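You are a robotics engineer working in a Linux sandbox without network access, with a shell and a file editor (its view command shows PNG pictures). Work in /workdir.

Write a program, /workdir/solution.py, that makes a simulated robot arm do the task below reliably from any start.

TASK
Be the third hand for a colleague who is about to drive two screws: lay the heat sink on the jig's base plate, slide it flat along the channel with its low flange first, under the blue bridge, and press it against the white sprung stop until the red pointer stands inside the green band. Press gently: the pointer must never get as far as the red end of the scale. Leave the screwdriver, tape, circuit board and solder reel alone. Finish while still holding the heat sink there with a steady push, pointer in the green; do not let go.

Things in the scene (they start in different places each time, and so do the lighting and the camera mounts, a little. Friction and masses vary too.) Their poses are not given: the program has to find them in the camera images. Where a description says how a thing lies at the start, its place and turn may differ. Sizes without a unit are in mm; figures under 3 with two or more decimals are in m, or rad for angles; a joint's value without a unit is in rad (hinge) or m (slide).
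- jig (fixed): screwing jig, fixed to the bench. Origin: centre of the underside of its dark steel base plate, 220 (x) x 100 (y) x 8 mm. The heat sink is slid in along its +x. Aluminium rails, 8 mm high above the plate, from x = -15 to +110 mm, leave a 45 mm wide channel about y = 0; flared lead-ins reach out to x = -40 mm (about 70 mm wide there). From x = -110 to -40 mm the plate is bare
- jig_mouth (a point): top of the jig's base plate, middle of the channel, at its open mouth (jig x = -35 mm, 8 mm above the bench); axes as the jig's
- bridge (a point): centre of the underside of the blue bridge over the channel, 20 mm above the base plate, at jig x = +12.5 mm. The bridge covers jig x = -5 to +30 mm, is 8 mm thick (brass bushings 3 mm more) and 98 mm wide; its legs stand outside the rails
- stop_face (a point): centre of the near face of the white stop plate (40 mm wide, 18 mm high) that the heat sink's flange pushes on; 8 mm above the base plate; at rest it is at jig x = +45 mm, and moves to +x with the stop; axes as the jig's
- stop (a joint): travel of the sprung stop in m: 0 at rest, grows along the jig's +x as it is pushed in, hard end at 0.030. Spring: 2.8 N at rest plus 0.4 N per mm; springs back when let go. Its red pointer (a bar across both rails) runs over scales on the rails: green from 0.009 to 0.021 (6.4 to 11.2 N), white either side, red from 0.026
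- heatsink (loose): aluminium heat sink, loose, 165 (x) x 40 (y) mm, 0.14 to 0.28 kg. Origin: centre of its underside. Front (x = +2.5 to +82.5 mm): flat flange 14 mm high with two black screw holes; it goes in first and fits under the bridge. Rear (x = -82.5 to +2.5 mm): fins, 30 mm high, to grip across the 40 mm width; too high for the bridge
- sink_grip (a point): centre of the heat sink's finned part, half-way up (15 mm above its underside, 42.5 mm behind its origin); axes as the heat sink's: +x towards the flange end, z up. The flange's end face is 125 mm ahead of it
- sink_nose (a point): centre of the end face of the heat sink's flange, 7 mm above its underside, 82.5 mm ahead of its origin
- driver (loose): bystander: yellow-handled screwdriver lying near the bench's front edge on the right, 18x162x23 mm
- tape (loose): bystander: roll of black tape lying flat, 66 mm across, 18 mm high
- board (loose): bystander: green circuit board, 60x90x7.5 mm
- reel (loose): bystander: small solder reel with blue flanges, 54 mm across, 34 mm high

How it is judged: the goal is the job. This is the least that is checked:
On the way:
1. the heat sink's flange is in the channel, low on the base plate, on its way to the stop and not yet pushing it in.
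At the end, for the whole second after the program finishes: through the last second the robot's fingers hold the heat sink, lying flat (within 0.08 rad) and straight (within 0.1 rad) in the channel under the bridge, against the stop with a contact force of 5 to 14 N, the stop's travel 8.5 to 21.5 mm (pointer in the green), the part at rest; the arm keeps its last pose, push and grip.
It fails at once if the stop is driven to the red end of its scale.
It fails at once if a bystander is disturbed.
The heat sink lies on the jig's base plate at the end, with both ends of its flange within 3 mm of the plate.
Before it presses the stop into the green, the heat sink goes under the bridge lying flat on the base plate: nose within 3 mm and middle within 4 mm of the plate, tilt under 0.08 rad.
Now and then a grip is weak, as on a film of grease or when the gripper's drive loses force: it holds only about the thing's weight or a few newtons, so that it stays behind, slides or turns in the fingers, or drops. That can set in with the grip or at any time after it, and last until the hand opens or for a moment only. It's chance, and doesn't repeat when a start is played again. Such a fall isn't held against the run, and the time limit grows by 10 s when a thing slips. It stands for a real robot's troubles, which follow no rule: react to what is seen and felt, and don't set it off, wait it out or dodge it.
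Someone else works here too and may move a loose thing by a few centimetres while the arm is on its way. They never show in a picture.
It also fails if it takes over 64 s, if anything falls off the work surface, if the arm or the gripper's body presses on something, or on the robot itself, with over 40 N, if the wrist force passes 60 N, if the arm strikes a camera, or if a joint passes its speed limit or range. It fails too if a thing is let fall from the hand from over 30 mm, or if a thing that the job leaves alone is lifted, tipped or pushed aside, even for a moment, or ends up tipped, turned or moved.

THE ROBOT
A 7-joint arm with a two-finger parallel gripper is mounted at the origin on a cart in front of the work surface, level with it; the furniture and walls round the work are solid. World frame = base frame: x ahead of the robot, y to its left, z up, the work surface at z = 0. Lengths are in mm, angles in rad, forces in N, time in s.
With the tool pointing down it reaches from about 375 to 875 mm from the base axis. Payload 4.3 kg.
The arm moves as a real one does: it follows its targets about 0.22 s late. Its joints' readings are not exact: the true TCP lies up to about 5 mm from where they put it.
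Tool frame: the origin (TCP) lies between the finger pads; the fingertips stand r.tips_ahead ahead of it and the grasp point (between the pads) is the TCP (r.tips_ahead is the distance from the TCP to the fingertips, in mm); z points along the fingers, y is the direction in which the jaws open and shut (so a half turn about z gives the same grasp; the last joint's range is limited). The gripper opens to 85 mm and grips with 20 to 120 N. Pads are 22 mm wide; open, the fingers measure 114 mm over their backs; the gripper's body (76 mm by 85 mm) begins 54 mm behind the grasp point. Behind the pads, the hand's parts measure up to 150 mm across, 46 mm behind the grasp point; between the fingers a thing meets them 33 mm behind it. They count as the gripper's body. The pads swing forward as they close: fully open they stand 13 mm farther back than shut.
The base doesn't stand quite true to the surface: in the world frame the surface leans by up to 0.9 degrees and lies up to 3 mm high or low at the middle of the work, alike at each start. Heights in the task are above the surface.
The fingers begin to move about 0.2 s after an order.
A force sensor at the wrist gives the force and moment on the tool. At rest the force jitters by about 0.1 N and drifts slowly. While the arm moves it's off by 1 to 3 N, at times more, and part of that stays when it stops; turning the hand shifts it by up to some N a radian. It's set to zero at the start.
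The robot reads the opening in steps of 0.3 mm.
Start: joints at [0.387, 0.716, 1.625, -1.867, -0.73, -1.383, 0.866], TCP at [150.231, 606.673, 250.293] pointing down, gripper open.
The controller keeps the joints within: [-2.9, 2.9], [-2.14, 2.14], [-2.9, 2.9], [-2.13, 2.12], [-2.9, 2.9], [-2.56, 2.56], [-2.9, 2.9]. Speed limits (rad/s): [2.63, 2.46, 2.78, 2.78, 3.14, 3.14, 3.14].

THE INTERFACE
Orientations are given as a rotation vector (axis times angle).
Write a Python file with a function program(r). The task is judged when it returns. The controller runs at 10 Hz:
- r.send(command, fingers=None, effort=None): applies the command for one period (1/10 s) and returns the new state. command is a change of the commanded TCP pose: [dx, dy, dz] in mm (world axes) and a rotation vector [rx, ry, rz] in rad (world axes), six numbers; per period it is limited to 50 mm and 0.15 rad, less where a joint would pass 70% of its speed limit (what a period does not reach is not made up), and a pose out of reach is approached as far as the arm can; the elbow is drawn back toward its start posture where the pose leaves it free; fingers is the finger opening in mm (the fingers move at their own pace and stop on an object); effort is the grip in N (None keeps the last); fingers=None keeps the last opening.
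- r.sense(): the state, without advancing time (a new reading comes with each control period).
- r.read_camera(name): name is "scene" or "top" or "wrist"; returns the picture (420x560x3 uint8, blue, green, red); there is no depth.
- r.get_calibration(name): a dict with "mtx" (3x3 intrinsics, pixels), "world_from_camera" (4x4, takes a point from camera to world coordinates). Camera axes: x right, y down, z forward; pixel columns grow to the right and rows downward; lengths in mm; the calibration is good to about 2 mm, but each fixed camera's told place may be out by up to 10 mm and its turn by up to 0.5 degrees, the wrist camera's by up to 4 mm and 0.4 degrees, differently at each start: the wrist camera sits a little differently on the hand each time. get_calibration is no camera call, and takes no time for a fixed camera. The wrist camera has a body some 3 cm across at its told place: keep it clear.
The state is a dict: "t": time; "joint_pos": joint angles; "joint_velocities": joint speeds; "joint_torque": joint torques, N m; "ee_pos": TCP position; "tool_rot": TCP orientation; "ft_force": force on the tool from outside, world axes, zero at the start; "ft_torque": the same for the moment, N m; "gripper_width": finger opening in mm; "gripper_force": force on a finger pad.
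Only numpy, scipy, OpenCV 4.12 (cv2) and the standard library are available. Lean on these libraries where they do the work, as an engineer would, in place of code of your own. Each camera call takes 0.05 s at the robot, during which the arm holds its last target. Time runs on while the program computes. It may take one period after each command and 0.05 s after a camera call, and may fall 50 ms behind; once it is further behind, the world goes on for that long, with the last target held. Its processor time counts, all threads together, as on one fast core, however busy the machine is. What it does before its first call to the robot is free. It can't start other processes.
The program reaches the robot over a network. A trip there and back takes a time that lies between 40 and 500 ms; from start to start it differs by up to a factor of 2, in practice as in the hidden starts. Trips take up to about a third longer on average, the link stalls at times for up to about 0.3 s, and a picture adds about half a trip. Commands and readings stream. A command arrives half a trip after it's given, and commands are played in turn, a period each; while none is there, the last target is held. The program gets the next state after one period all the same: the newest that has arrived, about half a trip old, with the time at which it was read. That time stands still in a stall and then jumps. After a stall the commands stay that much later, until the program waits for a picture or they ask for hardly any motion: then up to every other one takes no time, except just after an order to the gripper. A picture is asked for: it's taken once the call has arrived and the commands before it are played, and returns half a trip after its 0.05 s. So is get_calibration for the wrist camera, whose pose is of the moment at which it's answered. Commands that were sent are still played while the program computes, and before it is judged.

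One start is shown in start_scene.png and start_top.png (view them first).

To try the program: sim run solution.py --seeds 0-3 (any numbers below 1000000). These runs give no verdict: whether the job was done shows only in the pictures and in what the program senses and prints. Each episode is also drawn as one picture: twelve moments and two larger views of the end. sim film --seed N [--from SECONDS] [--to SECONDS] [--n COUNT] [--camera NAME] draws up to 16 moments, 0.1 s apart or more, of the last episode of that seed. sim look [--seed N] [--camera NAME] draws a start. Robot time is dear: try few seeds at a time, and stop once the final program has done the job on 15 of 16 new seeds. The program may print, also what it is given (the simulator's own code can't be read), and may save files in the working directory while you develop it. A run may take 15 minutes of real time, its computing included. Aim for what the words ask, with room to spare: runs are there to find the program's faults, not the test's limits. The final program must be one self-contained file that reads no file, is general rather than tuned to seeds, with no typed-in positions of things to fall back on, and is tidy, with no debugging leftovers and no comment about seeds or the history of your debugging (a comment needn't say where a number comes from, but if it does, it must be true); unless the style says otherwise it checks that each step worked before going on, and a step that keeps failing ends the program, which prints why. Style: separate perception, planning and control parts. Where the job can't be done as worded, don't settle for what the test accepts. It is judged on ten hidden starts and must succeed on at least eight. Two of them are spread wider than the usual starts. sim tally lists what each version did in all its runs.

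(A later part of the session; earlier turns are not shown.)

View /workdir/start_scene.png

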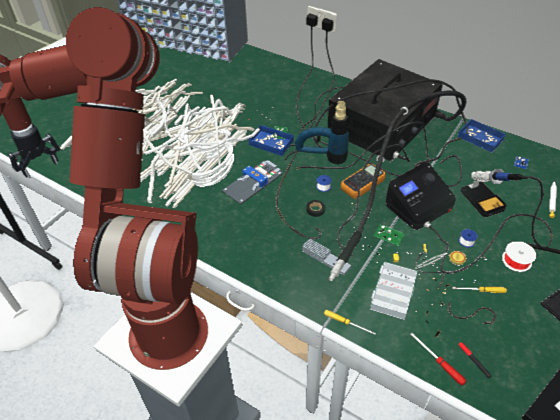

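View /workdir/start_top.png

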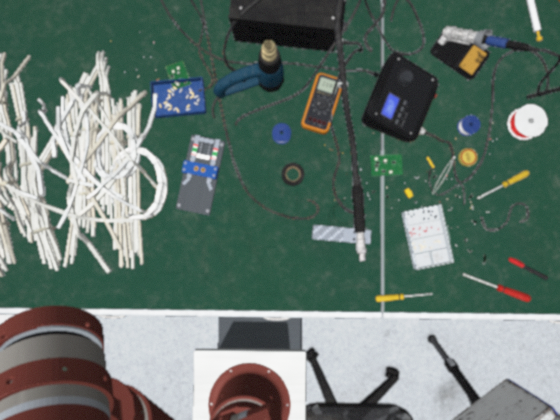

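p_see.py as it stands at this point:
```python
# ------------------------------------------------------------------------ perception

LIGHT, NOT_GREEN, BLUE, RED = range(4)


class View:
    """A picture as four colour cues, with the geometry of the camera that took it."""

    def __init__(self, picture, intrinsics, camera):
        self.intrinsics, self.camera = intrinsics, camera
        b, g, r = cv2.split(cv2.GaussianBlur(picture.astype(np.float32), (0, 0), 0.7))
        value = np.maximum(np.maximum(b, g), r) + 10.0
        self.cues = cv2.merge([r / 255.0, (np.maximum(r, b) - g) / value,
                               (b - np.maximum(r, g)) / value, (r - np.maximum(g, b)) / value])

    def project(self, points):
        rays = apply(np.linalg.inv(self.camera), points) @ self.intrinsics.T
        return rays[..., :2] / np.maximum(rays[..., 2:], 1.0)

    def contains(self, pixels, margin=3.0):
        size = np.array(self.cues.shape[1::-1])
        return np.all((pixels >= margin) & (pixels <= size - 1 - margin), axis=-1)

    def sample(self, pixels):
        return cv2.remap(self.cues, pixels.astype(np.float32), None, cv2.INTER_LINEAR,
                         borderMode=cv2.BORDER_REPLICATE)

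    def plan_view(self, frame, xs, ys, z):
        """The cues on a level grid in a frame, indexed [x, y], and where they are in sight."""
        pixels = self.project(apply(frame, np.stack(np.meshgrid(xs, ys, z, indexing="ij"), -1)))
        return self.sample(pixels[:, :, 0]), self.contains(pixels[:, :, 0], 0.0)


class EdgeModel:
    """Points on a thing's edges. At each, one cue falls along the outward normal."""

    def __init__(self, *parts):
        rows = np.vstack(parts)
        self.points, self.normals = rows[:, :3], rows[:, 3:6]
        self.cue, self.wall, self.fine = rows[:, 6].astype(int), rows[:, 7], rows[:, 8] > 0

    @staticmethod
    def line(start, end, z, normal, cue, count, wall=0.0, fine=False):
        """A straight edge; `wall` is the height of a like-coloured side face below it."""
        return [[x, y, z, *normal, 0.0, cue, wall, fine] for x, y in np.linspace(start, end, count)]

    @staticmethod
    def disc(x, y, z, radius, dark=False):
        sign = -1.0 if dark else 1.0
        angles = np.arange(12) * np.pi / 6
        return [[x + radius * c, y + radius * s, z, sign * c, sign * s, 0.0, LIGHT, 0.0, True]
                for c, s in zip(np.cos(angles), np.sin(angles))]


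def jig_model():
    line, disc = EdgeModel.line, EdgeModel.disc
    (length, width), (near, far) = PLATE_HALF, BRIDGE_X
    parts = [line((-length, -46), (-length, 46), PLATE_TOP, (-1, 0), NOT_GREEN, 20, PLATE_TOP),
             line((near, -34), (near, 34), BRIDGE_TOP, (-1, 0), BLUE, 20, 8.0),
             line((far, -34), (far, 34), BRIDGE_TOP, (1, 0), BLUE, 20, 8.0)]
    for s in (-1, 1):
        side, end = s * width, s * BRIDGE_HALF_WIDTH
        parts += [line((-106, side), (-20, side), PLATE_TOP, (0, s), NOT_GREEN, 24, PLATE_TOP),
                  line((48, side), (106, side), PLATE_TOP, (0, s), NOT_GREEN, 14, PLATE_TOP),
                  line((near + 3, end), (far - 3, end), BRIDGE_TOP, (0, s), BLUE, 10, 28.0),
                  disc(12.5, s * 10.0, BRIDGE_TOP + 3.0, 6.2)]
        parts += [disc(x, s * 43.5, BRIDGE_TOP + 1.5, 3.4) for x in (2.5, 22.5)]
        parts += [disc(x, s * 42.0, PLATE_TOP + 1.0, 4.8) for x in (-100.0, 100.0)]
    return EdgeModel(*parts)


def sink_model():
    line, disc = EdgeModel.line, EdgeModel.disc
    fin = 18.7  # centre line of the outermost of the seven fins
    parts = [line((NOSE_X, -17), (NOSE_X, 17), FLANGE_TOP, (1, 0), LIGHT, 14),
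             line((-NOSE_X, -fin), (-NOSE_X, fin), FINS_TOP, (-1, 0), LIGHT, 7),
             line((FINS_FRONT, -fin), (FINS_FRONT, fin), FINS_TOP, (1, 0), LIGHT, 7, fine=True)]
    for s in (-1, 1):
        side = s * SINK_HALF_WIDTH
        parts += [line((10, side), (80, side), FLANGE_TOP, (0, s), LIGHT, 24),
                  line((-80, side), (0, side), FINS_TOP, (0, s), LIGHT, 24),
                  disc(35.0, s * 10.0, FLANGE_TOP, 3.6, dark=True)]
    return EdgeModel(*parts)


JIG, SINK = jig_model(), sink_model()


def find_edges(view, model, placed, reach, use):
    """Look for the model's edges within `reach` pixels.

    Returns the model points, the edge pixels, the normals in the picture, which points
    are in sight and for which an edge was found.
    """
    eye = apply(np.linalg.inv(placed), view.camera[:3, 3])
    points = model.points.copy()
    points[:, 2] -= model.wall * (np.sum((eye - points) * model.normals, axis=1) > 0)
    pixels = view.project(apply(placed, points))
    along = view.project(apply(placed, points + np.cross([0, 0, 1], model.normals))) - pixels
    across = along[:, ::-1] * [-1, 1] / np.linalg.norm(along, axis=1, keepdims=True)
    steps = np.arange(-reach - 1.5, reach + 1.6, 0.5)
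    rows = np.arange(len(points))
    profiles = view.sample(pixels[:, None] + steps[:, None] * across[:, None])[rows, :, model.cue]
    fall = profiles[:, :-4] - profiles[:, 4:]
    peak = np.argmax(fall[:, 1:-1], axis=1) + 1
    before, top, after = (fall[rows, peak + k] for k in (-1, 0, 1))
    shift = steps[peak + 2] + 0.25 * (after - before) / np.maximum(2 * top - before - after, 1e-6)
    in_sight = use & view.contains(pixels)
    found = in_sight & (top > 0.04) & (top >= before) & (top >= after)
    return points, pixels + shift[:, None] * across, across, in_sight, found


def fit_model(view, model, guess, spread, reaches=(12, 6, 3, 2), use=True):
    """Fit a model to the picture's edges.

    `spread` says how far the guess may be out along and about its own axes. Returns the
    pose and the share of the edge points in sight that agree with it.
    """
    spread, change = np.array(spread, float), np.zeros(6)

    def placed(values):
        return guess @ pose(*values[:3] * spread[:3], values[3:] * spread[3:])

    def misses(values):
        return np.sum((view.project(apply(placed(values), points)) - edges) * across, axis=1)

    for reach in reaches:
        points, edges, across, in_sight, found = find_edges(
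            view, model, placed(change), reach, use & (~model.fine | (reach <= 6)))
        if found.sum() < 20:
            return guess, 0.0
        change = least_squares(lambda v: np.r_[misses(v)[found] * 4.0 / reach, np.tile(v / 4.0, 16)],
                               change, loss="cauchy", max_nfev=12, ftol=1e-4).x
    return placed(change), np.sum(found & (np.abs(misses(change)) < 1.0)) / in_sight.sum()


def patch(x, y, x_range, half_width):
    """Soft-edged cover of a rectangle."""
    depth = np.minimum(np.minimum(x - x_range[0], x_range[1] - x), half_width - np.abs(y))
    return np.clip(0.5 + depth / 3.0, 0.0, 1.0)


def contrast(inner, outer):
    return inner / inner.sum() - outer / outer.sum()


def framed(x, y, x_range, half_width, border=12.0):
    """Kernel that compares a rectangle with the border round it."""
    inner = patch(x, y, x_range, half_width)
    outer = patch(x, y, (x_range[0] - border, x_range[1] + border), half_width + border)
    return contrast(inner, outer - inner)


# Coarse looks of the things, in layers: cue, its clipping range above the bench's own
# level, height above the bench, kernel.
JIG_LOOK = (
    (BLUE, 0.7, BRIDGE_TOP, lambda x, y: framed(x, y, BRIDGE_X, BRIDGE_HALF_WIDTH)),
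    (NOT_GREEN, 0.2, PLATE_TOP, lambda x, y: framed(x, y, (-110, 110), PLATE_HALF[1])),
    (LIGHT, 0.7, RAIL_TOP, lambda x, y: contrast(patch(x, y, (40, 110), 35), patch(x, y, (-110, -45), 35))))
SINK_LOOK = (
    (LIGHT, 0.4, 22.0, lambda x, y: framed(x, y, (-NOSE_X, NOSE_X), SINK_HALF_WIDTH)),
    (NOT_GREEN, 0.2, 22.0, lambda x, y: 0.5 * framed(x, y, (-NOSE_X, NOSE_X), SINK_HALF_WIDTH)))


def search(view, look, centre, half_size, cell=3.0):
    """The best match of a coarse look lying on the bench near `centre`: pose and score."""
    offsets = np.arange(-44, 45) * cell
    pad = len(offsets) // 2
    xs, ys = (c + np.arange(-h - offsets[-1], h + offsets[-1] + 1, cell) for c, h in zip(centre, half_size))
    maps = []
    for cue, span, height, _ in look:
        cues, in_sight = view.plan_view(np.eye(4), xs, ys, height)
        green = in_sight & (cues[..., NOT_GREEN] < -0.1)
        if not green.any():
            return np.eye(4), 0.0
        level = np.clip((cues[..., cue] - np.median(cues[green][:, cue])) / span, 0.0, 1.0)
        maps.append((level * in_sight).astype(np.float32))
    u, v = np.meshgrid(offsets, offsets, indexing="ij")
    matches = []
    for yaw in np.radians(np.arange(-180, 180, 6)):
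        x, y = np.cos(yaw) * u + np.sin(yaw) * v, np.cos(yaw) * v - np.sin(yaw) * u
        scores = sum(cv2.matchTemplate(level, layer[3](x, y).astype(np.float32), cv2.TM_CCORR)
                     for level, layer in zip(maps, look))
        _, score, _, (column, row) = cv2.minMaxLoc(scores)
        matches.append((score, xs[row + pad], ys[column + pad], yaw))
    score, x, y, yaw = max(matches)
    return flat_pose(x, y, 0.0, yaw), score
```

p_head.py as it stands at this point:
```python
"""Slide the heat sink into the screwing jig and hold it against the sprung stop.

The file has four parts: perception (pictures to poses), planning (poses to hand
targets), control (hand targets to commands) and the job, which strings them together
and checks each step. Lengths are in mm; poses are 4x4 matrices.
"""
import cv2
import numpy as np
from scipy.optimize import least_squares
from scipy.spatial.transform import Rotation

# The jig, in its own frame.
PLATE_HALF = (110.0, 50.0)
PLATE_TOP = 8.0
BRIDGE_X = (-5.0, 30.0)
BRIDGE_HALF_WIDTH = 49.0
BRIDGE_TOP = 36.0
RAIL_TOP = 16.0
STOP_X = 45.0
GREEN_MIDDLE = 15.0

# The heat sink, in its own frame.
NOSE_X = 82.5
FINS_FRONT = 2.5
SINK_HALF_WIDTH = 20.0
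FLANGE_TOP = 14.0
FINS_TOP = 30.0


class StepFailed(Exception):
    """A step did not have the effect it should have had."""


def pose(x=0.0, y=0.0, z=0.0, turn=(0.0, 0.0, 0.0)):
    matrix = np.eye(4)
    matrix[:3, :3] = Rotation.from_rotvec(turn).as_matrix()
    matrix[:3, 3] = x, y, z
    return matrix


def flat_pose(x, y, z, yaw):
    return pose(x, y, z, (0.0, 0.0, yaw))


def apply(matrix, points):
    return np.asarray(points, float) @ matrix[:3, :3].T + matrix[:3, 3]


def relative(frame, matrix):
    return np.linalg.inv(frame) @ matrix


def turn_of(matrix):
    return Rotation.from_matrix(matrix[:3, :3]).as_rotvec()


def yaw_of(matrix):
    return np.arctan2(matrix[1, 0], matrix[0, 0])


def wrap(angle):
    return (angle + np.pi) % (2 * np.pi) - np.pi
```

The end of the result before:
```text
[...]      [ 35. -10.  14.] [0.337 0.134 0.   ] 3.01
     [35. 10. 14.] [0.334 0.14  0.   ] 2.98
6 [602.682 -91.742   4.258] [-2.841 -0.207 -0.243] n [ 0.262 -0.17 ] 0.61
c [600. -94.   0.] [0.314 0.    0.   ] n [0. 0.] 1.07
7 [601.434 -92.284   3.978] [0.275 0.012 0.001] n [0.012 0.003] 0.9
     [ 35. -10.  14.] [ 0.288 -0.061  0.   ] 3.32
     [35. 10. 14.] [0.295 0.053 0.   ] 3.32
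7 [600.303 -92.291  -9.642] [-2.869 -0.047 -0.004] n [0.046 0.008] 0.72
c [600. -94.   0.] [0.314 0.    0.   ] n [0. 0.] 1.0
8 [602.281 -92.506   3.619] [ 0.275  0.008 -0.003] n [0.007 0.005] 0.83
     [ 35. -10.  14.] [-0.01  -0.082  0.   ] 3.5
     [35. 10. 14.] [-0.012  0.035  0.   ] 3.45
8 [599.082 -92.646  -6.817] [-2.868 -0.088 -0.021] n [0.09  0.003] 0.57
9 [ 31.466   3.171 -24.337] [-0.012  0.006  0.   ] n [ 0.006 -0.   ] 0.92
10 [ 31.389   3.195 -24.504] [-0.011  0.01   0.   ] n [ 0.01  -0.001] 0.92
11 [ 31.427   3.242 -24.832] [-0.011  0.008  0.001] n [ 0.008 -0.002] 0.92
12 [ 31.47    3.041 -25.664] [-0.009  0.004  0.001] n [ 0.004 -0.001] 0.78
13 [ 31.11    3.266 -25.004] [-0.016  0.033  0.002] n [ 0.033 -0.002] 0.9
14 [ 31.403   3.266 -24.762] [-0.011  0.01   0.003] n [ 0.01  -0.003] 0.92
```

```bash
cd /workdir; python3 - <<'E'
s=open('p_see.py').read()
s=s.replace("np.array(spread, float), np.zeros(6)","np.array(spread, float), np.zeros(7)").replace("values[3:] * spread[3:]","values[3:6] * spread[3:]")
s=s.replace("""        return np.sum((view.project(apply(placed(values), points)) - edges) * across, axis=1)""","""        glare = values[6] * (model.cue == LIGHT)  # light faces look a little too large
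        return np.sum((view.project(apply(placed(values), points)) - edges) * across, axis=1) + glare""")
s=s.replace("BRIDGE_TOP + 3.0, 6.2","BRIDGE_TOP + 3.0, 6.5").replace("FLANGE_TOP, 3.6","FLANGE_TOP, 3.5")
s+='''def survey(view, look, least_score, name):
    """Rough pose of a thing anywhere within the arm's reach, from the top camera."""
    found, score = search(view, look, *WORK_AREA)
    if score < least_score:
        raise StepFailed(f"the top camera does not show the {name}")
    return found


def find_jig(view, near):
    guess, _ = search(view, JIG_LOOK, near[:2, 3], (45, 45))
    jig, share = fit_model(view, JIG, guess, (10, 10, 8, 0.02, 0.02, 0.1))
    return jig if share > 0.45 else None


def track_jig(view, jig, sink):
    """Refine the jig's pose from what the held heat sink and the hand leave in sight."""
    eye = apply(np.linalg.inv(sink), view.camera[:3, 3])
    rays = apply(relative(sink, jig), JIG.points) - eye
    x, y, _ = (eye + rays * (FLANGE_TOP - eye[2]) / rays[:, 2:]).T
    on_bridge = JIG.points[:, 2] >= BRIDGE_TOP
    clear = (x > -10.0) & (on_bridge | (np.abs(y) > SINK_HALF_WIDTH + 8.0))
    jig, share = fit_model(view, JIG, jig, (4, 4, 4, 0.003, 0.003, 0.015), use=clear)
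    return jig if share > 0.4 else None


def finned_end_vote(view, sink):
    """Near +1 if the rear half is striped and the front half plain, near -1 if the reverse."""
    cues, _ = view.plan_view(sink, np.linspace(-72, 72, 60), np.arange(-13, 13, 1.0), 22.0)
    stripes = np.median(np.abs(np.diff(cues[..., LIGHT], 2, axis=1)), axis=1)
    rear, front = stripes[:25].mean(), stripes[-25:].mean()
    return (rear - front) / (rear + front + 0.005)


def find_sink(view, near):
    """Pose of the heat sink lying loose somewhere about `near`."""
    rough, _ = search(view, SINK_LOOK, near[:2, 3], (100, 100))
    fits = []
    for heading in (0.0, np.pi):
        guess = rough @ flat_pose(0, 0, 0, heading)
        sink, share = fit_model(view, SINK, guess, (10, 10, 8, 0.02, 0.03, 0.1))
        fits.append((share + 0.3 * finned_end_vote(view, guess), share, sink))
    score, share, sink = max(fits, key=lambda fit: fit[0])
    return sink if share > 0.45 and score > 0.6 else None


def track_sink(view, expected, jig=None):
    """Pose of the heat sink between the fingers; with `jig`, the bridge may hide part of it."""
    clear = SINK.points[:, 0] > -8.0
    if jig is not None:
        eye = apply(np.linalg.inv(jig), view.camera[:3, 3])
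        rays = apply(relative(jig, expected), SINK.points) - eye
        x = eye[0] + rays[:, 0] * (BRIDGE_TOP - eye[2]) / rays[:, 2]
        clear &= (x < BRIDGE_X[0] - 3.0) | (x > BRIDGE_X[1] + 5.0)
    sink, share = fit_model(view, SINK, expected, (8, 5, 4, 0.01, 0.03, 0.04), use=clear)
    return sink if share > 0.5 else None


def read_pointer(view, jig):
    """The stop's travel, read off the red pointer over both scales."""
    travel = np.arange(-3.0, 24.5, 0.25)
    readings = []
    for side in (-1, 1):
        cues, in_sight = view.plan_view(jig, POINTER_X + travel, side * np.arange(25.0, 33.0), POINTER_TOP)
        red = np.mean(cues[..., RED] * in_sight, axis=1)
        if red.max() > np.median(red) + 0.1:
            readings.append(travel[red > (red.max() + np.median(red)) / 2].mean())
    return np.mean(readings) if readings and np.ptp(readings) < 2.0 else None


'''
s=s.replace("LIGHT, NOT_GREEN, BLUE, RED = range(4)\n","LIGHT, NOT_GREEN, BLUE, RED = range(4)\nWORK_AREA = ((570.0, 0.0), (260.0, 400.0))  # centre and half size of the part of the bench in reach\n")
open('p_see.py','w').write(s)
s=open('p_head.py').read()
s=s.replace("GREEN_MIDDLE","POINTER_X = 51.0\nPOINTER_TOP = 19.0\nGREEN_MIDDLE")
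open('p_head.py','w').write(s)
E
cat > p_rest.py <<'E'
# -------------------------------------------------------------------------- planning
# The "hand" frame is the tool frame turned over: z up, x towards the wrist camera.

GRIP = pose(-19.0, 0.0, 29.0)  # the hand on the sink: near its centre of mass, tips above the rails
OPENING = 57.0
CARRY_HEIGHT = 52.0            # of the sink's underside: clears the bridge and the bystanders
LAY_DOWN_X = -16.0             # nose in the jig when laid down: short of the bridge
READY_X = STOP_X - 7.0         # nose in the jig before the press


def raised(matrix, height):
    return pose(z=height) @ matrix


def square_to(jig, matrix):
    """The same place and heading, parallel to the bench on which the jig stands."""
    squared = jig @ flat_pose(0, 0, 0, yaw_of(relative(jig, matrix)))
    squared[:3, 3] = matrix[:3, 3]
    return squared


def viewpoint(thing, yaw, height):
    """Hand pose that puts a thing in the free part of the wrist picture."""
    return flat_pose(*thing[:2, 3], height, yaw) @ pose(-35.0, -5.0)


def grasp_pose(jig, sink):
    return square_to(jig, sink @ GRIP)


def channel_pose(jig, held, nose_x, height=0.0):
    """Hand pose that holds the sink flat and straight in the channel."""
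    return jig @ pose(nose_x - NOSE_X, 0.0, PLATE_TOP + height) @ np.linalg.inv(held)


def wrist_turn(start, goal, last_joint):
    """The turn about the vertical, the long way round if the last joint's range calls for it."""
    swing = wrap(np.arctan2(goal[1, 3], goal[0, 3]) - np.arctan2(start[1, 3], start[0, 3]))
    turns = wrap(yaw_of(goal) - yaw_of(start)) + 2 * np.pi * np.array([-1, 0, 1])
    # The elbow can help out at the upper end of the range, so that end is preferred.
    return turns[np.argmin(np.abs(last_joint - turns + swing - 0.5))]


def path(start, goal, speed, spin=None):
    """Poses, one per period, on a straight line with a smooth start and end."""
    if spin is None:
        spin = wrap(yaw_of(goal) - yaw_of(start))
    shift = goal[:3, 3] - start[:3, 3]
    tilt = turn_of(relative(flat_pose(0, 0, 0, spin) @ start, goal))
    distance = np.linalg.norm(shift)
    seconds = max(distance / speed, np.sqrt(distance / 110.0), abs(spin) / 0.9, np.sqrt(abs(spin)), 0.2)
    poses = []
    for share in 0.5 - 0.5 * np.cos(np.linspace(0, np.pi, int(np.ceil(seconds / PERIOD)) + 1)[1:]):
        between = flat_pose(0, 0, 0, share * spin) @ start @ pose(turn=share * tilt)
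        between[:3, 3] = start[:3, 3] + share * shift
        poses.append(between)
    return poses


def gap(first, second):
    """How far apart two poses of the sink put its ends."""
    ends = [(NOSE_X, 0, 0), (-NOSE_X, 0, 0)]
    return np.linalg.norm(apply(first, ends) - apply(second, ends), axis=1).max()


# --------------------------------------------------------------------------- control

PERIOD = 0.1
TOOL_TO_HAND = pose(turn=(np.pi, 0.0, 0.0))
LIGHT_GRIP, FIRM_GRIP = 20.0, 45.0


class Arm:
    """Keeps track of the commanded pose, plays paths and takes pictures."""

    def __init__(self, robot):
        self.robot = robot
        self.state = robot.sense()
        self.target = self.hand
        wrist = robot.get_calibration("wrist")
        self.intrinsics = np.array(wrist["mtx"])
        self.state = robot.sense()
        self.mount = relative(self.hand, np.array(wrist["world_from_camera"]))

    @property
    def hand(self):
        return pose(*self.state["ee_pos"], self.state["tool_rot"]) @ TOOL_TO_HAND

    @property
    def force(self):
        return np.array(self.state["ft_force"])

    def step(self, goal, **gripper):
        command = np.r_[goal[:3, 3] - self.target[:3, 3], turn_of(goal @ np.linalg.inv(self.target))]
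        self.state = self.robot.send(command, **gripper)
        self.target = goal

    def wait(self, periods):
        """Hold still; returns the mean force over that time."""
        forces = []
        for _ in range(periods):
            self.step(self.target)
            forces.append(self.force)
        return np.mean(forces, axis=0)

    def flush(self):
        """Wait until the commands sent so far have been played."""
        self.robot.get_calibration("wrist")
        self.state = self.robot.sense()

    def settle(self):
        self.wait(2)
        self.flush()
        for _ in range(15):
            if np.abs(self.state["joint_velocities"]).max() < 0.015:
                break
            self.wait(1)

    def move(self, goal, speed=250.0, any_way_round=False):
        """A move through free space."""
        spin = wrist_turn(self.target, goal, self.state["joint_pos"][-1]) if any_way_round else None
        for between in path(self.target, goal, speed, spin):
            self.step(between)

    def fingers(self, opening, effort):
        """Order the fingers and wait until they stand still."""
        self.step(self.target, fingers=opening, effort=effort)
        self.wait(3)
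        self.flush()
        for _ in range(15):
            before = self.state
            self.wait(1)
            if self.state["t"] > before["t"] and abs(self.state["gripper_width"] - before["gripper_width"]) < 0.4:
                break

    def top_view(self):
        calibration = self.robot.get_calibration("top")
        return View(self.robot.read_camera("top"), np.array(calibration["mtx"]),
                    np.array(calibration["world_from_camera"]))

    def wrist_view(self, touching=False):
        """A picture with the arm at rest."""
        self.settle()
        picture = self.robot.read_camera("wrist")
        self.state = self.robot.sense()
        if not touching:
            self.target = self.hand  # the controller drops what a period could not reach
        return View(picture, self.intrinsics, self.hand @ self.mount)


# --------------------------------------------------------------------------- the job

def program(r):
    arm=Arm(r)
    top=arm.top_view()
    jig=survey(top,JIG_LOOK,.9,'jig');sink=survey(top,SINK_LOOK,.6,'sink')
    arm.move(viewpoint(jig,yaw_of(jig),115),230)
    jig=find_jig(arm.wrist_view(),jig);sh('jig',jig)
    arm.move(viewpoint(sink,yaw_of(jig),150))
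    sink=find_sink(arm.wrist_view(),sink);sh('sink',sink)
    arm.move(raised(grasp_pose(jig,sink),40),any_way_round=True)
    for k in range(3):
        sink=find_sink(arm.wrist_view(),sink);sh('sink',sink);print(arm.state['joint_pos'])
        g=grasp_pose(jig,sink);e=gap(arm.hand,raised(g,40))
        arm.move(raised(g,30 if e<12 else 40))
        if e<12:break
    arm.move(g,40)
    sink=track_sink(arm.wrist_view(),sink);held=relative(arm.hand,sink);sh('held',held)
    arm.fingers(30,20)
    arm.move(raised(arm.target,6));arm.step(arm.target,fingers=30,effort=FIRM_GRIP)
    arm.move(raised(g,CARRY_HEIGHT))
    v=arm.wrist_view();held=relative(arm.hand,track_sink(v,arm.hand@held));sh('held',held)
    arm.move(channel_pose(jig,held,LAY_DOWN_X,44),any_way_round=True)
    v=arm.wrist_view();held=relative(arm.hand,track_sink(v,arm.hand@held));sh('held',held)
    arm.move(channel_pose(jig,held,LAY_DOWN_X,12))
    v=arm.wrist_view();held=relative(arm.hand,track_sink(v,arm.hand@held));sh('held',held)
    jig=track_jig(v,jig,arm.hand@held);sh('jig',jig)
    arm.move(channel_pose(jig,held,LAY_DOWN_X,3),10);arm.settle();f0=arm.wait(3)
    h=3
    while h>-4 and arm.force[2]-f0[2]<3:
        h-=.08;arm.step(channel_pose(jig,held,LAY_DOWN_X,h));pr(arm,jig,held,f0,h)
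    hc=relative(jig,arm.hand@held)[2,3]-8
    for i in range(12): arm.wait(1);pr(arm,jig,held,f0,h)
    h=hc+.1
    for i in range(8): arm.step(channel_pose(jig,held,LAY_DOWN_X,h));pr(arm,jig,held,f0,h)
    for a,b,n in((LAY_DOWN_X,READY_X,32),(READY_X,60,20)):
        for u in np.r_[np.linspace(0,1,n),np.ones(6)]:
            h+=.0015*max(arm.force[2]-f0[2]-4,0)
            arm.step(channel_pose(jig,held,a+(b-a)*(.5-.5*np.cos(np.pi*u)),h));pr(arm,jig,held,f0,h)
        v=arm.wrist_view(True);j2=track_jig(v,jig,arm.hand@held);sh('jig',j2)
        s=track_sink(v,arm.hand@held,j2);sh('held',relative(arm.hand,s));sh('in jig',relative(j2,s));print(read_pointer(v,j2))
def sh(n,T):print(n,T[:3,3],Rotation.from_matrix(T[:3,:3]).as_euler('ZYX'),'n',T[:2,2])
def pr(arm,jig,held,f0,h):print(round(arm.state['t'],1),round(h,2),(relative(jig,arm.hand@held)[:3,3]+[82.5,0,-8]).round(2),(jig[:3,:3].T@(arm.force-f0)).round(1),(jig[:3,:3].T@arm.state['ft_torque'])[1].round(2))
E
cat > p_dev.py <<'E'


import pickle,hashlib
np.set_printoptions(precision=3,suppress=True,linewidth=170)
_program=program
class Proxy:
    def __init__(s,r): s.r=r;s.log=[];s.pics=[];s.cal={};s.tips_ahead=r.tips_ahead;s.name=None;s.calls=[]
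    def send(s,c,**k):
        st=s.r.send(c,**k);s.log.append((np.array(c),k,st));return st
    def sense(s): return s.r.sense()
    def get_calibration(s,n):
        c=s.r.get_calibration(n);s.cal.setdefault(n,(c,s.r.sense()))
        if not s.name: s.name=hashlib.md5(np.array(c['mtx']).tobytes()).hexdigest()[:5];print('LOG',s.name)
        return c
    def read_camera(s,n):
        im=s.r.read_camera(n);s.pics.append((n,im,s.r.sense()));s.save();return im
    def save(s): pickle.dump((s.log,s.pics,s.cal,s.calls),open(f'd/r_{s.name}.pkl','wb'))
def program(r):
    p=Proxy(r)
    def wrapf(n):
        f=globals()[n]
        def g(view,*a,**k):
            o=f(view,*a,**k);p.calls.append((n,len(p.pics)-1,view.intrinsics,view.camera,a,k,o));return o
        globals()[n]=g
    for n in ('find_jig','track_jig','find_sink','track_sink','read_pointer'): wrapf(n)
    try: _program(p)
    finally: p.save()
E
cat > mk.sh <<'E'
cat p_head.py p_see.py p_rest.py > solution.py; cat solution.py p_dev.py > dev.py
E
sh mk.sh; sim run dev.py --seeds 7
```

```text
seed 7: ran (38.55 s, 1.23 s of it while the program computed)
  peaks (forces smoothed over 0.04 s; joint_speed as a share of its limit): {'wrist_N': 30.64, 'joint_speed': 0.6}
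  printed:
    LOG 8199b
    jig [574.163 182.956   1.604] [-0.12  -0.001  0.002] n [-0.001 -0.002]
    sink [ 496.962 -176.032    4.296] [-2.874  0.021 -0.003] n [-0.02  -0.008]
    sink [ 499.552 -179.259    2.59 ] [-2.875  0.035 -0.002] n [-0.033 -0.012]
    [-0.313  0.658  0.112 -1.878 -0.115 -0.611  2.745]
    held [ 19.014  -0.242 -29.027] [-0.001  0.027 -0.005] n [0.027 0.005]
    held [ 18.379   2.026 -28.9  ] [-0.003  0.022 -0.002] n [0.022 0.002]
    held [ 18.266   2.011 -28.208] [-0.002  0.038 -0.004] n [0.038 0.004]
    held [ 18.243   1.985 -28.449] [-0.003  0.034 -0.005] n [0.034 0.005]
    jig [575.88  183.768   0.887] [-0.119  0.     0.002] n [ 0.    -0.002]
    26.4 2.92 [-16.73   0.31   2.69] [-0.1  0.1 -0.1] 0.17
    26.4 2.84 [-16.7    0.29   2.66] [-0.7  0.4  2.7] 0.23
    26.6 2.76 [-16.48   0.2    2.59] [-2.   1.7 11.1] 0.41
    26.6 2.76 [-16.41   0.14   2.59] [-2.1  2.  11.4] 0.43
    26.8 2.76 [-16.4    0.14   2.59] [-2.3  1.7 11.4] 0.49
    26.8 2.76 [-16.4    0.15   2.59] [-2.6  1.3 11.6] 0.51
    26.9 2.76 [-16.4    0.15   2.59] [-2.8  1.1 11.7] 0.57
    27.0 2.76 [-16.39   0.16   2.59] [-2.9  0.8 11.8] 0.58
    27.1 2.76 [-16.39   0.16   2.59] [-2.9  0.7 12. ] 0.6
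    27.3 2.76 [-16.39   0.16   2.59] [-2.8  0.6 12. ] 0.6
    27.4 2.76 [-16.39   0.16   2.59] [-2.9  0.7 11.9] 0.59
    27.4 2.76 [-16.39   0.16   2.59] [-3.   0.6 11.9] 0.6
    27.5 2.76 [-16.39   0.16   2.59] [-3.   0.5 12. ] 0.59
    27.6 2.76 [-16.39   0.16   2.59] [-3.   0.7 11.9] 0.61
    27.8 2.76 [-16.39   0.16   2.59] [-2.9  0.5 12. ] 0.61
    27.8 2.69 [-16.39   0.16   2.59] [-3.   0.6 11.9] 0.59
    27.9 2.69 [-16.39   0.16   2.59] [-2.9  0.5 12. ] 0.6
    28.1 2.69 [-16.39   0.16   2.59] [-2.9  0.6 11.9] 0.6
    28.1 2.69 [-16.39   0.16   2.59] [-2.9  0.6 12. ] 0.59
    28.2 2.69 [-16.4    0.16   2.57] [-3.2  0.9 13.5] 0.63
    28.3 2.69 [-16.44   0.15   2.5 ] [-4.3  1.9 22.5] 0.73
    28.4 2.69 [-16.44   0.15   2.5 ] [-4.3  2.  22.4] 0.73
    28.6 2.69 [-16.43   0.15   2.5 ] [-4.4  2.  22.4] 0.72
    28.6 2.71 [-16.44   0.15   2.5 ] [-4.4  2.  22.5] 0.73
    28.8 2.74 [-16.44   0.15   2.5 ] [-4.3  1.9 22.4] 0.73
    28.9 2.77 [-16.44   0.15   2.5 ] [-4.4  2.1 22.3] 0.71
    28.9 2.8 [-16.44   0.15   2.5 ] [-4.3  2.  22.5] 0.73
    29.0 2.82 [-16.44   0.15   2.5 ] [-4.3  2.1 22.3] 0.71
    29.1 2.85 [-16.43   0.15   2.5 ] [-4.5  1.9 22.3] 0.74
    29.3 2.88 [-16.11   0.3    2.59] [-2.8 -0.9 12.8] 0.57
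    29.4 2.89 [-15.57   0.31   2.6 ] [-3.5  0.3 15.5] 0.69
    29.5 2.91 [-14.51   0.26   2.65] [-3.8  0.6 16. ] 0.71
    29.5 2.93 [-13.36   0.2    2.72] [-3.1  0.1 13.2] 0.65
    29.7 2.94 [-11.26   0.09   2.84] [-3.4 -0.4 12.4] 0.65
    29.8 2.95 [-9.38 -0.06  2.94] [-2.8  0.8 11.7] 0.63
    29.8 2.96 [-7.66 -0.82  3.01] [-2.2  0.8  9.3] 0.55
    29.9 2.97 [-5.9  -1.13  3.02] [-3.6  0.1 14.6] 0.81
    30.1 2.99 [-3.85 -1.07  3.06] [-3.8  0.2 16.4] 0.93
    30.1 3.01 [-1.65 -1.02  3.12] [-4.3 -0.  16.9] 1.0
    30.2 3.03 [ 0.32 -1.04  3.15] [-4.5  0.5 18.6] 1.1
    30.4 3.05 [ 3.4  -1.09  3.2 ] [-4.8 -0.4 20.2] 1.26
    30.5 3.07 [ 5.97 -1.11  3.23] [-5.1  0.1 21.7] 1.35
    30.6 3.1 [ 8.39 -1.14  3.26] [-5.1  0.1 21.9] 1.44
    30.6 3.13 [11.08 -1.17  3.28] [-5.2  0.2 22.3] 1.52
    30.8 3.15 [14.01 -1.2   3.3 ] [-5.6 -0.2 22.6] 1.58
    30.8 3.18 [16.26 -1.23  3.31] [-5.2 -0.7 22.8] 1.61
    30.9 3.21 [18.73 -1.21  3.28] [-4.2 -0.3 18.5] 1.43
    31.0 3.23 [21.31 -1.27  3.27] [-4.7 -0.2 20.5] 1.53
    31.2 3.26 [24.49 -1.28  3.31] [-4.3 -0.2 19.1] 1.49
    31.2 3.28 [26.7  -1.3   3.32] [-4.7 -0.3 19.2] 1.52
    31.3 3.3 [28.78 -1.32  3.34] [-4.6 -0.2 19. ] 1.51
    31.4 3.32 [31.11 -1.31  3.36] [-4.1 -0.1 17.2] 1.37
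    31.6 3.34 [33.2  -1.32  3.38] [-4.2 -0.2 18.1] 1.4
    31.6 3.37 [34.09 -1.32  3.39] [-4.3 -0.4 17.8] 1.38
    31.7 3.39 [36.17 -1.33  3.41] [-4.3 -0.1 17.3] 1.37
    31.9 3.41 [37.56 -1.33  3.43] [-4.1 -0.1 16.6] 1.34
    31.9 3.43 [38.58 -1.34  3.44] [-3.9 -0.  16.3] 1.34
    32.1 3.44 [39.39 -1.34  3.45] [-3.8 -0.2 15.9] 1.32
    32.1 3.46 [39.81 -1.34  3.46] [-3.6 -0.1 15.4] 1.3
    32.3 3.48 [40.09 -1.34  3.47] [-3.4 -0.1 14.6] 1.27
    32.3 3.49 [40.15 -1.34  3.47] [-3.4  0.  13.9] 1.23
    jig [574.633 183.363   2.297] [-0.12  -0.003 -0.001] n [-0.003  0.001]
    held [ 17.749   2.046 -28.129] [-0.001  0.065 -0.007] n [0.065 0.007]
    in jig [-41.621  -0.797  10.499] [-0.003  0.03   0.003] n [ 0.03  -0.003]
    4.125
    33.4 3.51 [40.16 -1.35  3.48] [-3.1  0.2 12.3] 1.21
    33.5 3.52 [40.16 -1.35  3.48] [-3.   0.1 12.3] 1.19
    33.6 3.53 [40.16 -1.34  3.48] [-3.1  0.2 12.4] 1.19
    33.7 3.54 [40.16 -1.35  3.48] [-3.1  0.1 12.3] 1.19
    33.8 3.56 [40.16 -1.35  3.48] [-3.1  0.1 12.3] 1.2
    33.9 3.57 [40.16 -1.34  3.48] [-3.   0.1 12.2] 1.19
    34.0 3.58 [40.48 -1.39  3.56] [-2.1  0.2  8.3] 0.98
    34.0 3.59 [40.69 -1.42  3.57] [-2.  -0.   7.9] 0.96
    34.2 3.59 [41.74 -1.35  3.51] [-2.9 -0.2 11.3] 1.13
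    34.3 3.6 [42.67 -1.36  3.51] [-2.6 -0.2 10.6] 1.12
    34.4 3.61 [43.72 -1.37  3.54] [-2.3 -0.2  9.2] 1.06
    34.5 3.62 [44.93 -1.48  3.5 ] [-6.7  0.6 14.4] 1.83
    34.6 3.64 [46.18 -1.49  3.49] [-7.6  0.1 16.2] 1.98
    34.7 3.66 [47.8  -1.47  3.51] [-8.1  0.3 16.2] 2.09
    34.8 3.67 [49.29 -1.51  3.51] [-8.9  0.5 17.9] 2.23
    34.9 3.7 [51.27 -1.53  3.52] [-10.1   0.2  19.7] 2.43
    35.0 3.72 [52.4  -1.52  3.53] [-10.7   0.1  20.3] 2.53
    35.1 3.74 [54.42 -1.55  3.53] [-11.6  -0.   22.2] 2.72
    35.2 3.77 [56.04 -1.61  3.54] [-12.8  -0.6  23.2] 2.88
    35.3 3.8 [57.37 -1.68  3.54] [-13.7  -0.3  24.3] 3.01
    35.4 3.83 [58.26 -1.68  3.55] [-13.6  -0.6  24.6] 3.07
    35.5 3.86 [59.45 -1.69  3.56] [-14.3  -0.5  25.2] 3.17
    35.6 3.89 [60.21 -1.68  3.58] [-14.1  -0.8  23.3] 3.16
    35.7 3.92 [60.87 -1.62  3.63] [-13.   -1.9  14.8] 2.98
    35.8 3.94 [61.62 -1.5   3.69] [-12.   -2.7   6.9] 2.85
    35.9 3.94 [62.41 -1.24  3.78] [-10.6  -2.9   0.9] 2.65
    jig [574.454 183.284   2.524] [-0.117  0.003 -0.001] n [0.003 0.001]
    held [ 17.403   1.901 -29.391] [-0.002  0.052 -0.006] n [0.052 0.006]
    in jig [-16.889   1.092   9.112] [-0.005  0.009  0.006] n [ 0.009 -0.006]
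    24.0625
seed 7 drawn, picture: /workdir/pics/film_4_7.png
1 run
```

```bash
cd /workdir; cat > ov.py <<'E'
import sys,pickle
exec(open('solution.py').read())
log,pics,cal,calls=pickle.load(open(f'd/r_{sys.argv[1]}.pkl','rb'))
sel=[int(a) for a in sys.argv[2:]] or range(len(pics))
S=2 if len(sel)<=4 else 1
I=[cv2.resize(p[1],None,fx=S,fy=S,interpolation=cv2.INTER_CUBIC) for p in pics]
for i,p in enumerate(pics): cv2.putText(I[i],f"{i} t={p[2]['t']:.1f}",(5,20),0,.6,(0,255,255),2)
for n,i,K,C,a,k,o in calls:
    if n=='read_pointer' or o is None: continue
    M=JIG if 'jig' in n else SINK
    for u in View(pics[i][1],K,C).project(apply(o,M.points)): cv2.circle(I[i],tuple((((u+.5)*S-.5)*8).astype(int).tolist()),6,(0,0,255) if M is JIG else (255,0,255),-1,cv2.LINE_AA,3)
I=[I[i] for i in sel];c=2 if S==2 else 3
I+=[I[0]*0]*(-len(I)%c)
cv2.imwrite('m.png',np.vstack([np.hstack(I[k:k+c]) for k in range(0,len(I),c)]))
E
python3 ov.py 8199b; python3 - <<'E'
import pickle,numpy as np
np.set_printoptions(precision=3,suppress=True,linewidth=170)
log,pics,cal,calls=pickle.load(open('/workdir/d/r_8199b.pkl','rb'))
print(cal['wrist'][0])
c=np.cumsum([x[0][:3] for x in log],0)+[150.231,606.673,250.293]
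T=np.array([x[2]['t'] for x in log])
for n,im,s in pics[1:]:
    i=np.searchsorted(T,s['t'])-1;print(round(s['t'],2),round(T[i],2),s['ee_pos']-c[i],s['joint_pos'],abs(s['joint_velocities']).max())
for i in range(len(log)-105,len(log),3): print(round(T[i],1),log[i][2]['ee_pos']-c[i-4],log[i][2]['joint_pos'])
E
```

View /workdir/m.png

```text
{'mtx': array([[308.531,   0.   , 279.544],
       [  0.   , 308.531, 206.225],
       [  0.   ,   0.   ,   1.   ]]), 'world_from_camera': array([[  0.971,  -0.232,  -0.065, 149.569],
       [ -0.241,  -0.935,  -0.259, 675.672],
       [ -0.001,   0.267,  -0.964, 374.806],
       [  0.   ,   0.   ,   0.   ,   1.   ]])}
4.88 4.45 [-1.775  2.741  0.253] [-0.06   0.559  0.635 -1.975 -0.475 -0.757  0.952] 0.002971490169918719
8.08 7.6 [-2.13   2.226  0.141] [-0.635  0.412  0.455 -2.074 -0.275 -0.714  0.117] 0.0016365722641310176
12.68 12.26 [-2.075  2.151  0.218] [-0.313  0.658  0.112 -1.878 -0.115 -0.611  2.745] 0.00848858286076164
15.1 14.64 [-2.154  1.9    0.282] [-0.313  0.735  0.105 -1.881 -0.135 -0.532  2.756] 0.002678197304443668
18.38 17.89 [-1.87   2.447  0.195] [-0.329  0.641  0.127 -1.87  -0.122 -0.637  2.747] 0.006531813251214608
22.64 22.19 [-3.019  1.556 -0.152] [ 0.257  0.539  0.322 -2.121 -0.362 -0.511  0.968] 0.001384393555637734
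24.38 23.94 [-1.717  2.266  0.663] [ 0.337  0.613  0.223 -2.12  -0.375 -0.408  0.981] 0.002889419175559527
33.3 32.52 [0.135 0.747 0.55 ] [ 0.247  0.678  0.265 -1.994 -0.393 -0.481  0.922] 0.0008809970824671924
37.06 36.6 [3.2   2.171 0.361] [ 0.172  0.693  0.339 -1.958 -0.462 -0.526  0.955] 0.027797826844613637
24.9 [-2.058  2.205  0.292] [ 0.337  0.615  0.223 -2.12  -0.375 -0.408  0.981]
25.2 [-2.732  1.921  0.878] [ 0.337  0.619  0.222 -2.12  -0.377 -0.405  0.981]
25.5 [-2.558  2.37   1.249] [ 0.337  0.628  0.222 -2.117 -0.379 -0.401  0.981]
26.1 [-2.383  2.66   0.167] [ 0.337  0.637  0.22  -2.114 -0.381 -0.397  0.981]
26.4 [-2.382  2.655  0.373] [ 0.337  0.637  0.22  -2.114 -0.381 -0.397  0.981]
26.6 [-2.091  2.451  0.261] [ 0.337  0.637  0.22  -2.114 -0.381 -0.396  0.981]
26.9 [-2.079  2.461  0.499] [ 0.337  0.637  0.22  -2.114 -0.381 -0.396  0.981]
27.3 [-2.072  2.465  0.5  ] [ 0.337  0.637  0.22  -2.114 -0.381 -0.396  0.981]
27.5 [-2.072  2.468  0.5  ] [ 0.337  0.637  0.22  -2.114 -0.381 -0.396  0.981]
27.8 [-2.069  2.465  0.502] [ 0.337  0.637  0.22  -2.114 -0.381 -0.396  0.981]
28.1 [-2.072  2.466  0.5  ] [ 0.337  0.637  0.22  -2.114 -0.381 -0.396  0.981]
28.4 [-2.116  2.467  0.487] [ 0.337  0.638  0.22  -2.114 -0.381 -0.396  0.981]
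28.8 [-2.118  2.462  0.486] [ 0.337  0.638  0.22  -2.114 -0.381 -0.396  0.981]
29.0 [-2.116  2.464  0.461] [ 0.337  0.638  0.22  -2.114 -0.381 -0.396  0.981]
29.4 [-2.491  2.668  0.465] [ 0.336  0.638  0.22  -2.113 -0.381 -0.396  0.981]
29.7 [-1.913  2.372  0.553] [ 0.331  0.64   0.22  -2.107 -0.382 -0.396  0.978]
29.9 [-2.362  1.25   0.654] [ 0.323  0.643  0.222 -2.097 -0.383 -0.403  0.973]
30.2 [-3.278  1.442  0.751] [ 0.312  0.647  0.228 -2.084 -0.384 -0.413  0.966]
30.6 [-3.223  1.348  0.812] [ 0.298  0.653  0.236 -2.066 -0.386 -0.427  0.957]
30.8 [-3.496  1.295  0.8  ] [ 0.285  0.659  0.243 -2.048 -0.388 -0.44   0.948]
31.2 [-2.792  1.158  0.717] [ 0.271  0.666  0.251 -2.03  -0.389 -0.454  0.939]
31.4 [-2.386  1.084  0.696] [ 0.261  0.671  0.256 -2.015 -0.391 -0.465  0.932]
31.7 [-1.652  0.98   0.674] [ 0.253  0.675  0.261 -2.003 -0.392 -0.474  0.927]
32.1 [-0.491  0.831  0.648] [ 0.248  0.678  0.264 -1.996 -0.392 -0.479  0.923]
32.3 [0.124 0.751 0.609] [ 0.247  0.678  0.264 -1.994 -0.393 -0.481  0.922]
33.4 [0.132 0.747 0.566] [ 0.247  0.678  0.265 -1.994 -0.393 -0.481  0.922]
33.7 [0.133 0.748 0.551] [ 0.247  0.678  0.265 -1.994 -0.393 -0.481  0.922]
34.0 [-0.147  0.735  0.589] [ 0.246  0.678  0.265 -1.993 -0.393 -0.481  0.921]
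34.3 [-0.887  0.864  0.517] [ 0.243  0.68   0.267 -1.988 -0.393 -0.486  0.919]
34.6 [-2.119  0.886  0.479] [ 0.237  0.684  0.271 -1.979 -0.393 -0.493  0.915]
34.9 [-2.425  0.888  0.485] [ 0.229  0.688  0.277 -1.967 -0.397 -0.503  0.911]
35.2 [-2.402  0.773  0.462] [ 0.217  0.691  0.287 -1.958 -0.406 -0.512  0.911]
35.5 [-1.943  0.633  0.426] [ 0.204  0.693  0.301 -1.954 -0.418 -0.519  0.918]
35.8 [-0.382  0.636  0.454] [ 0.193  0.693  0.313 -1.954 -0.432 -0.523  0.929]
36.1 [1.811 1.445 0.616] [ 0.185  0.693  0.323 -1.954 -0.443 -0.524  0.939]
```

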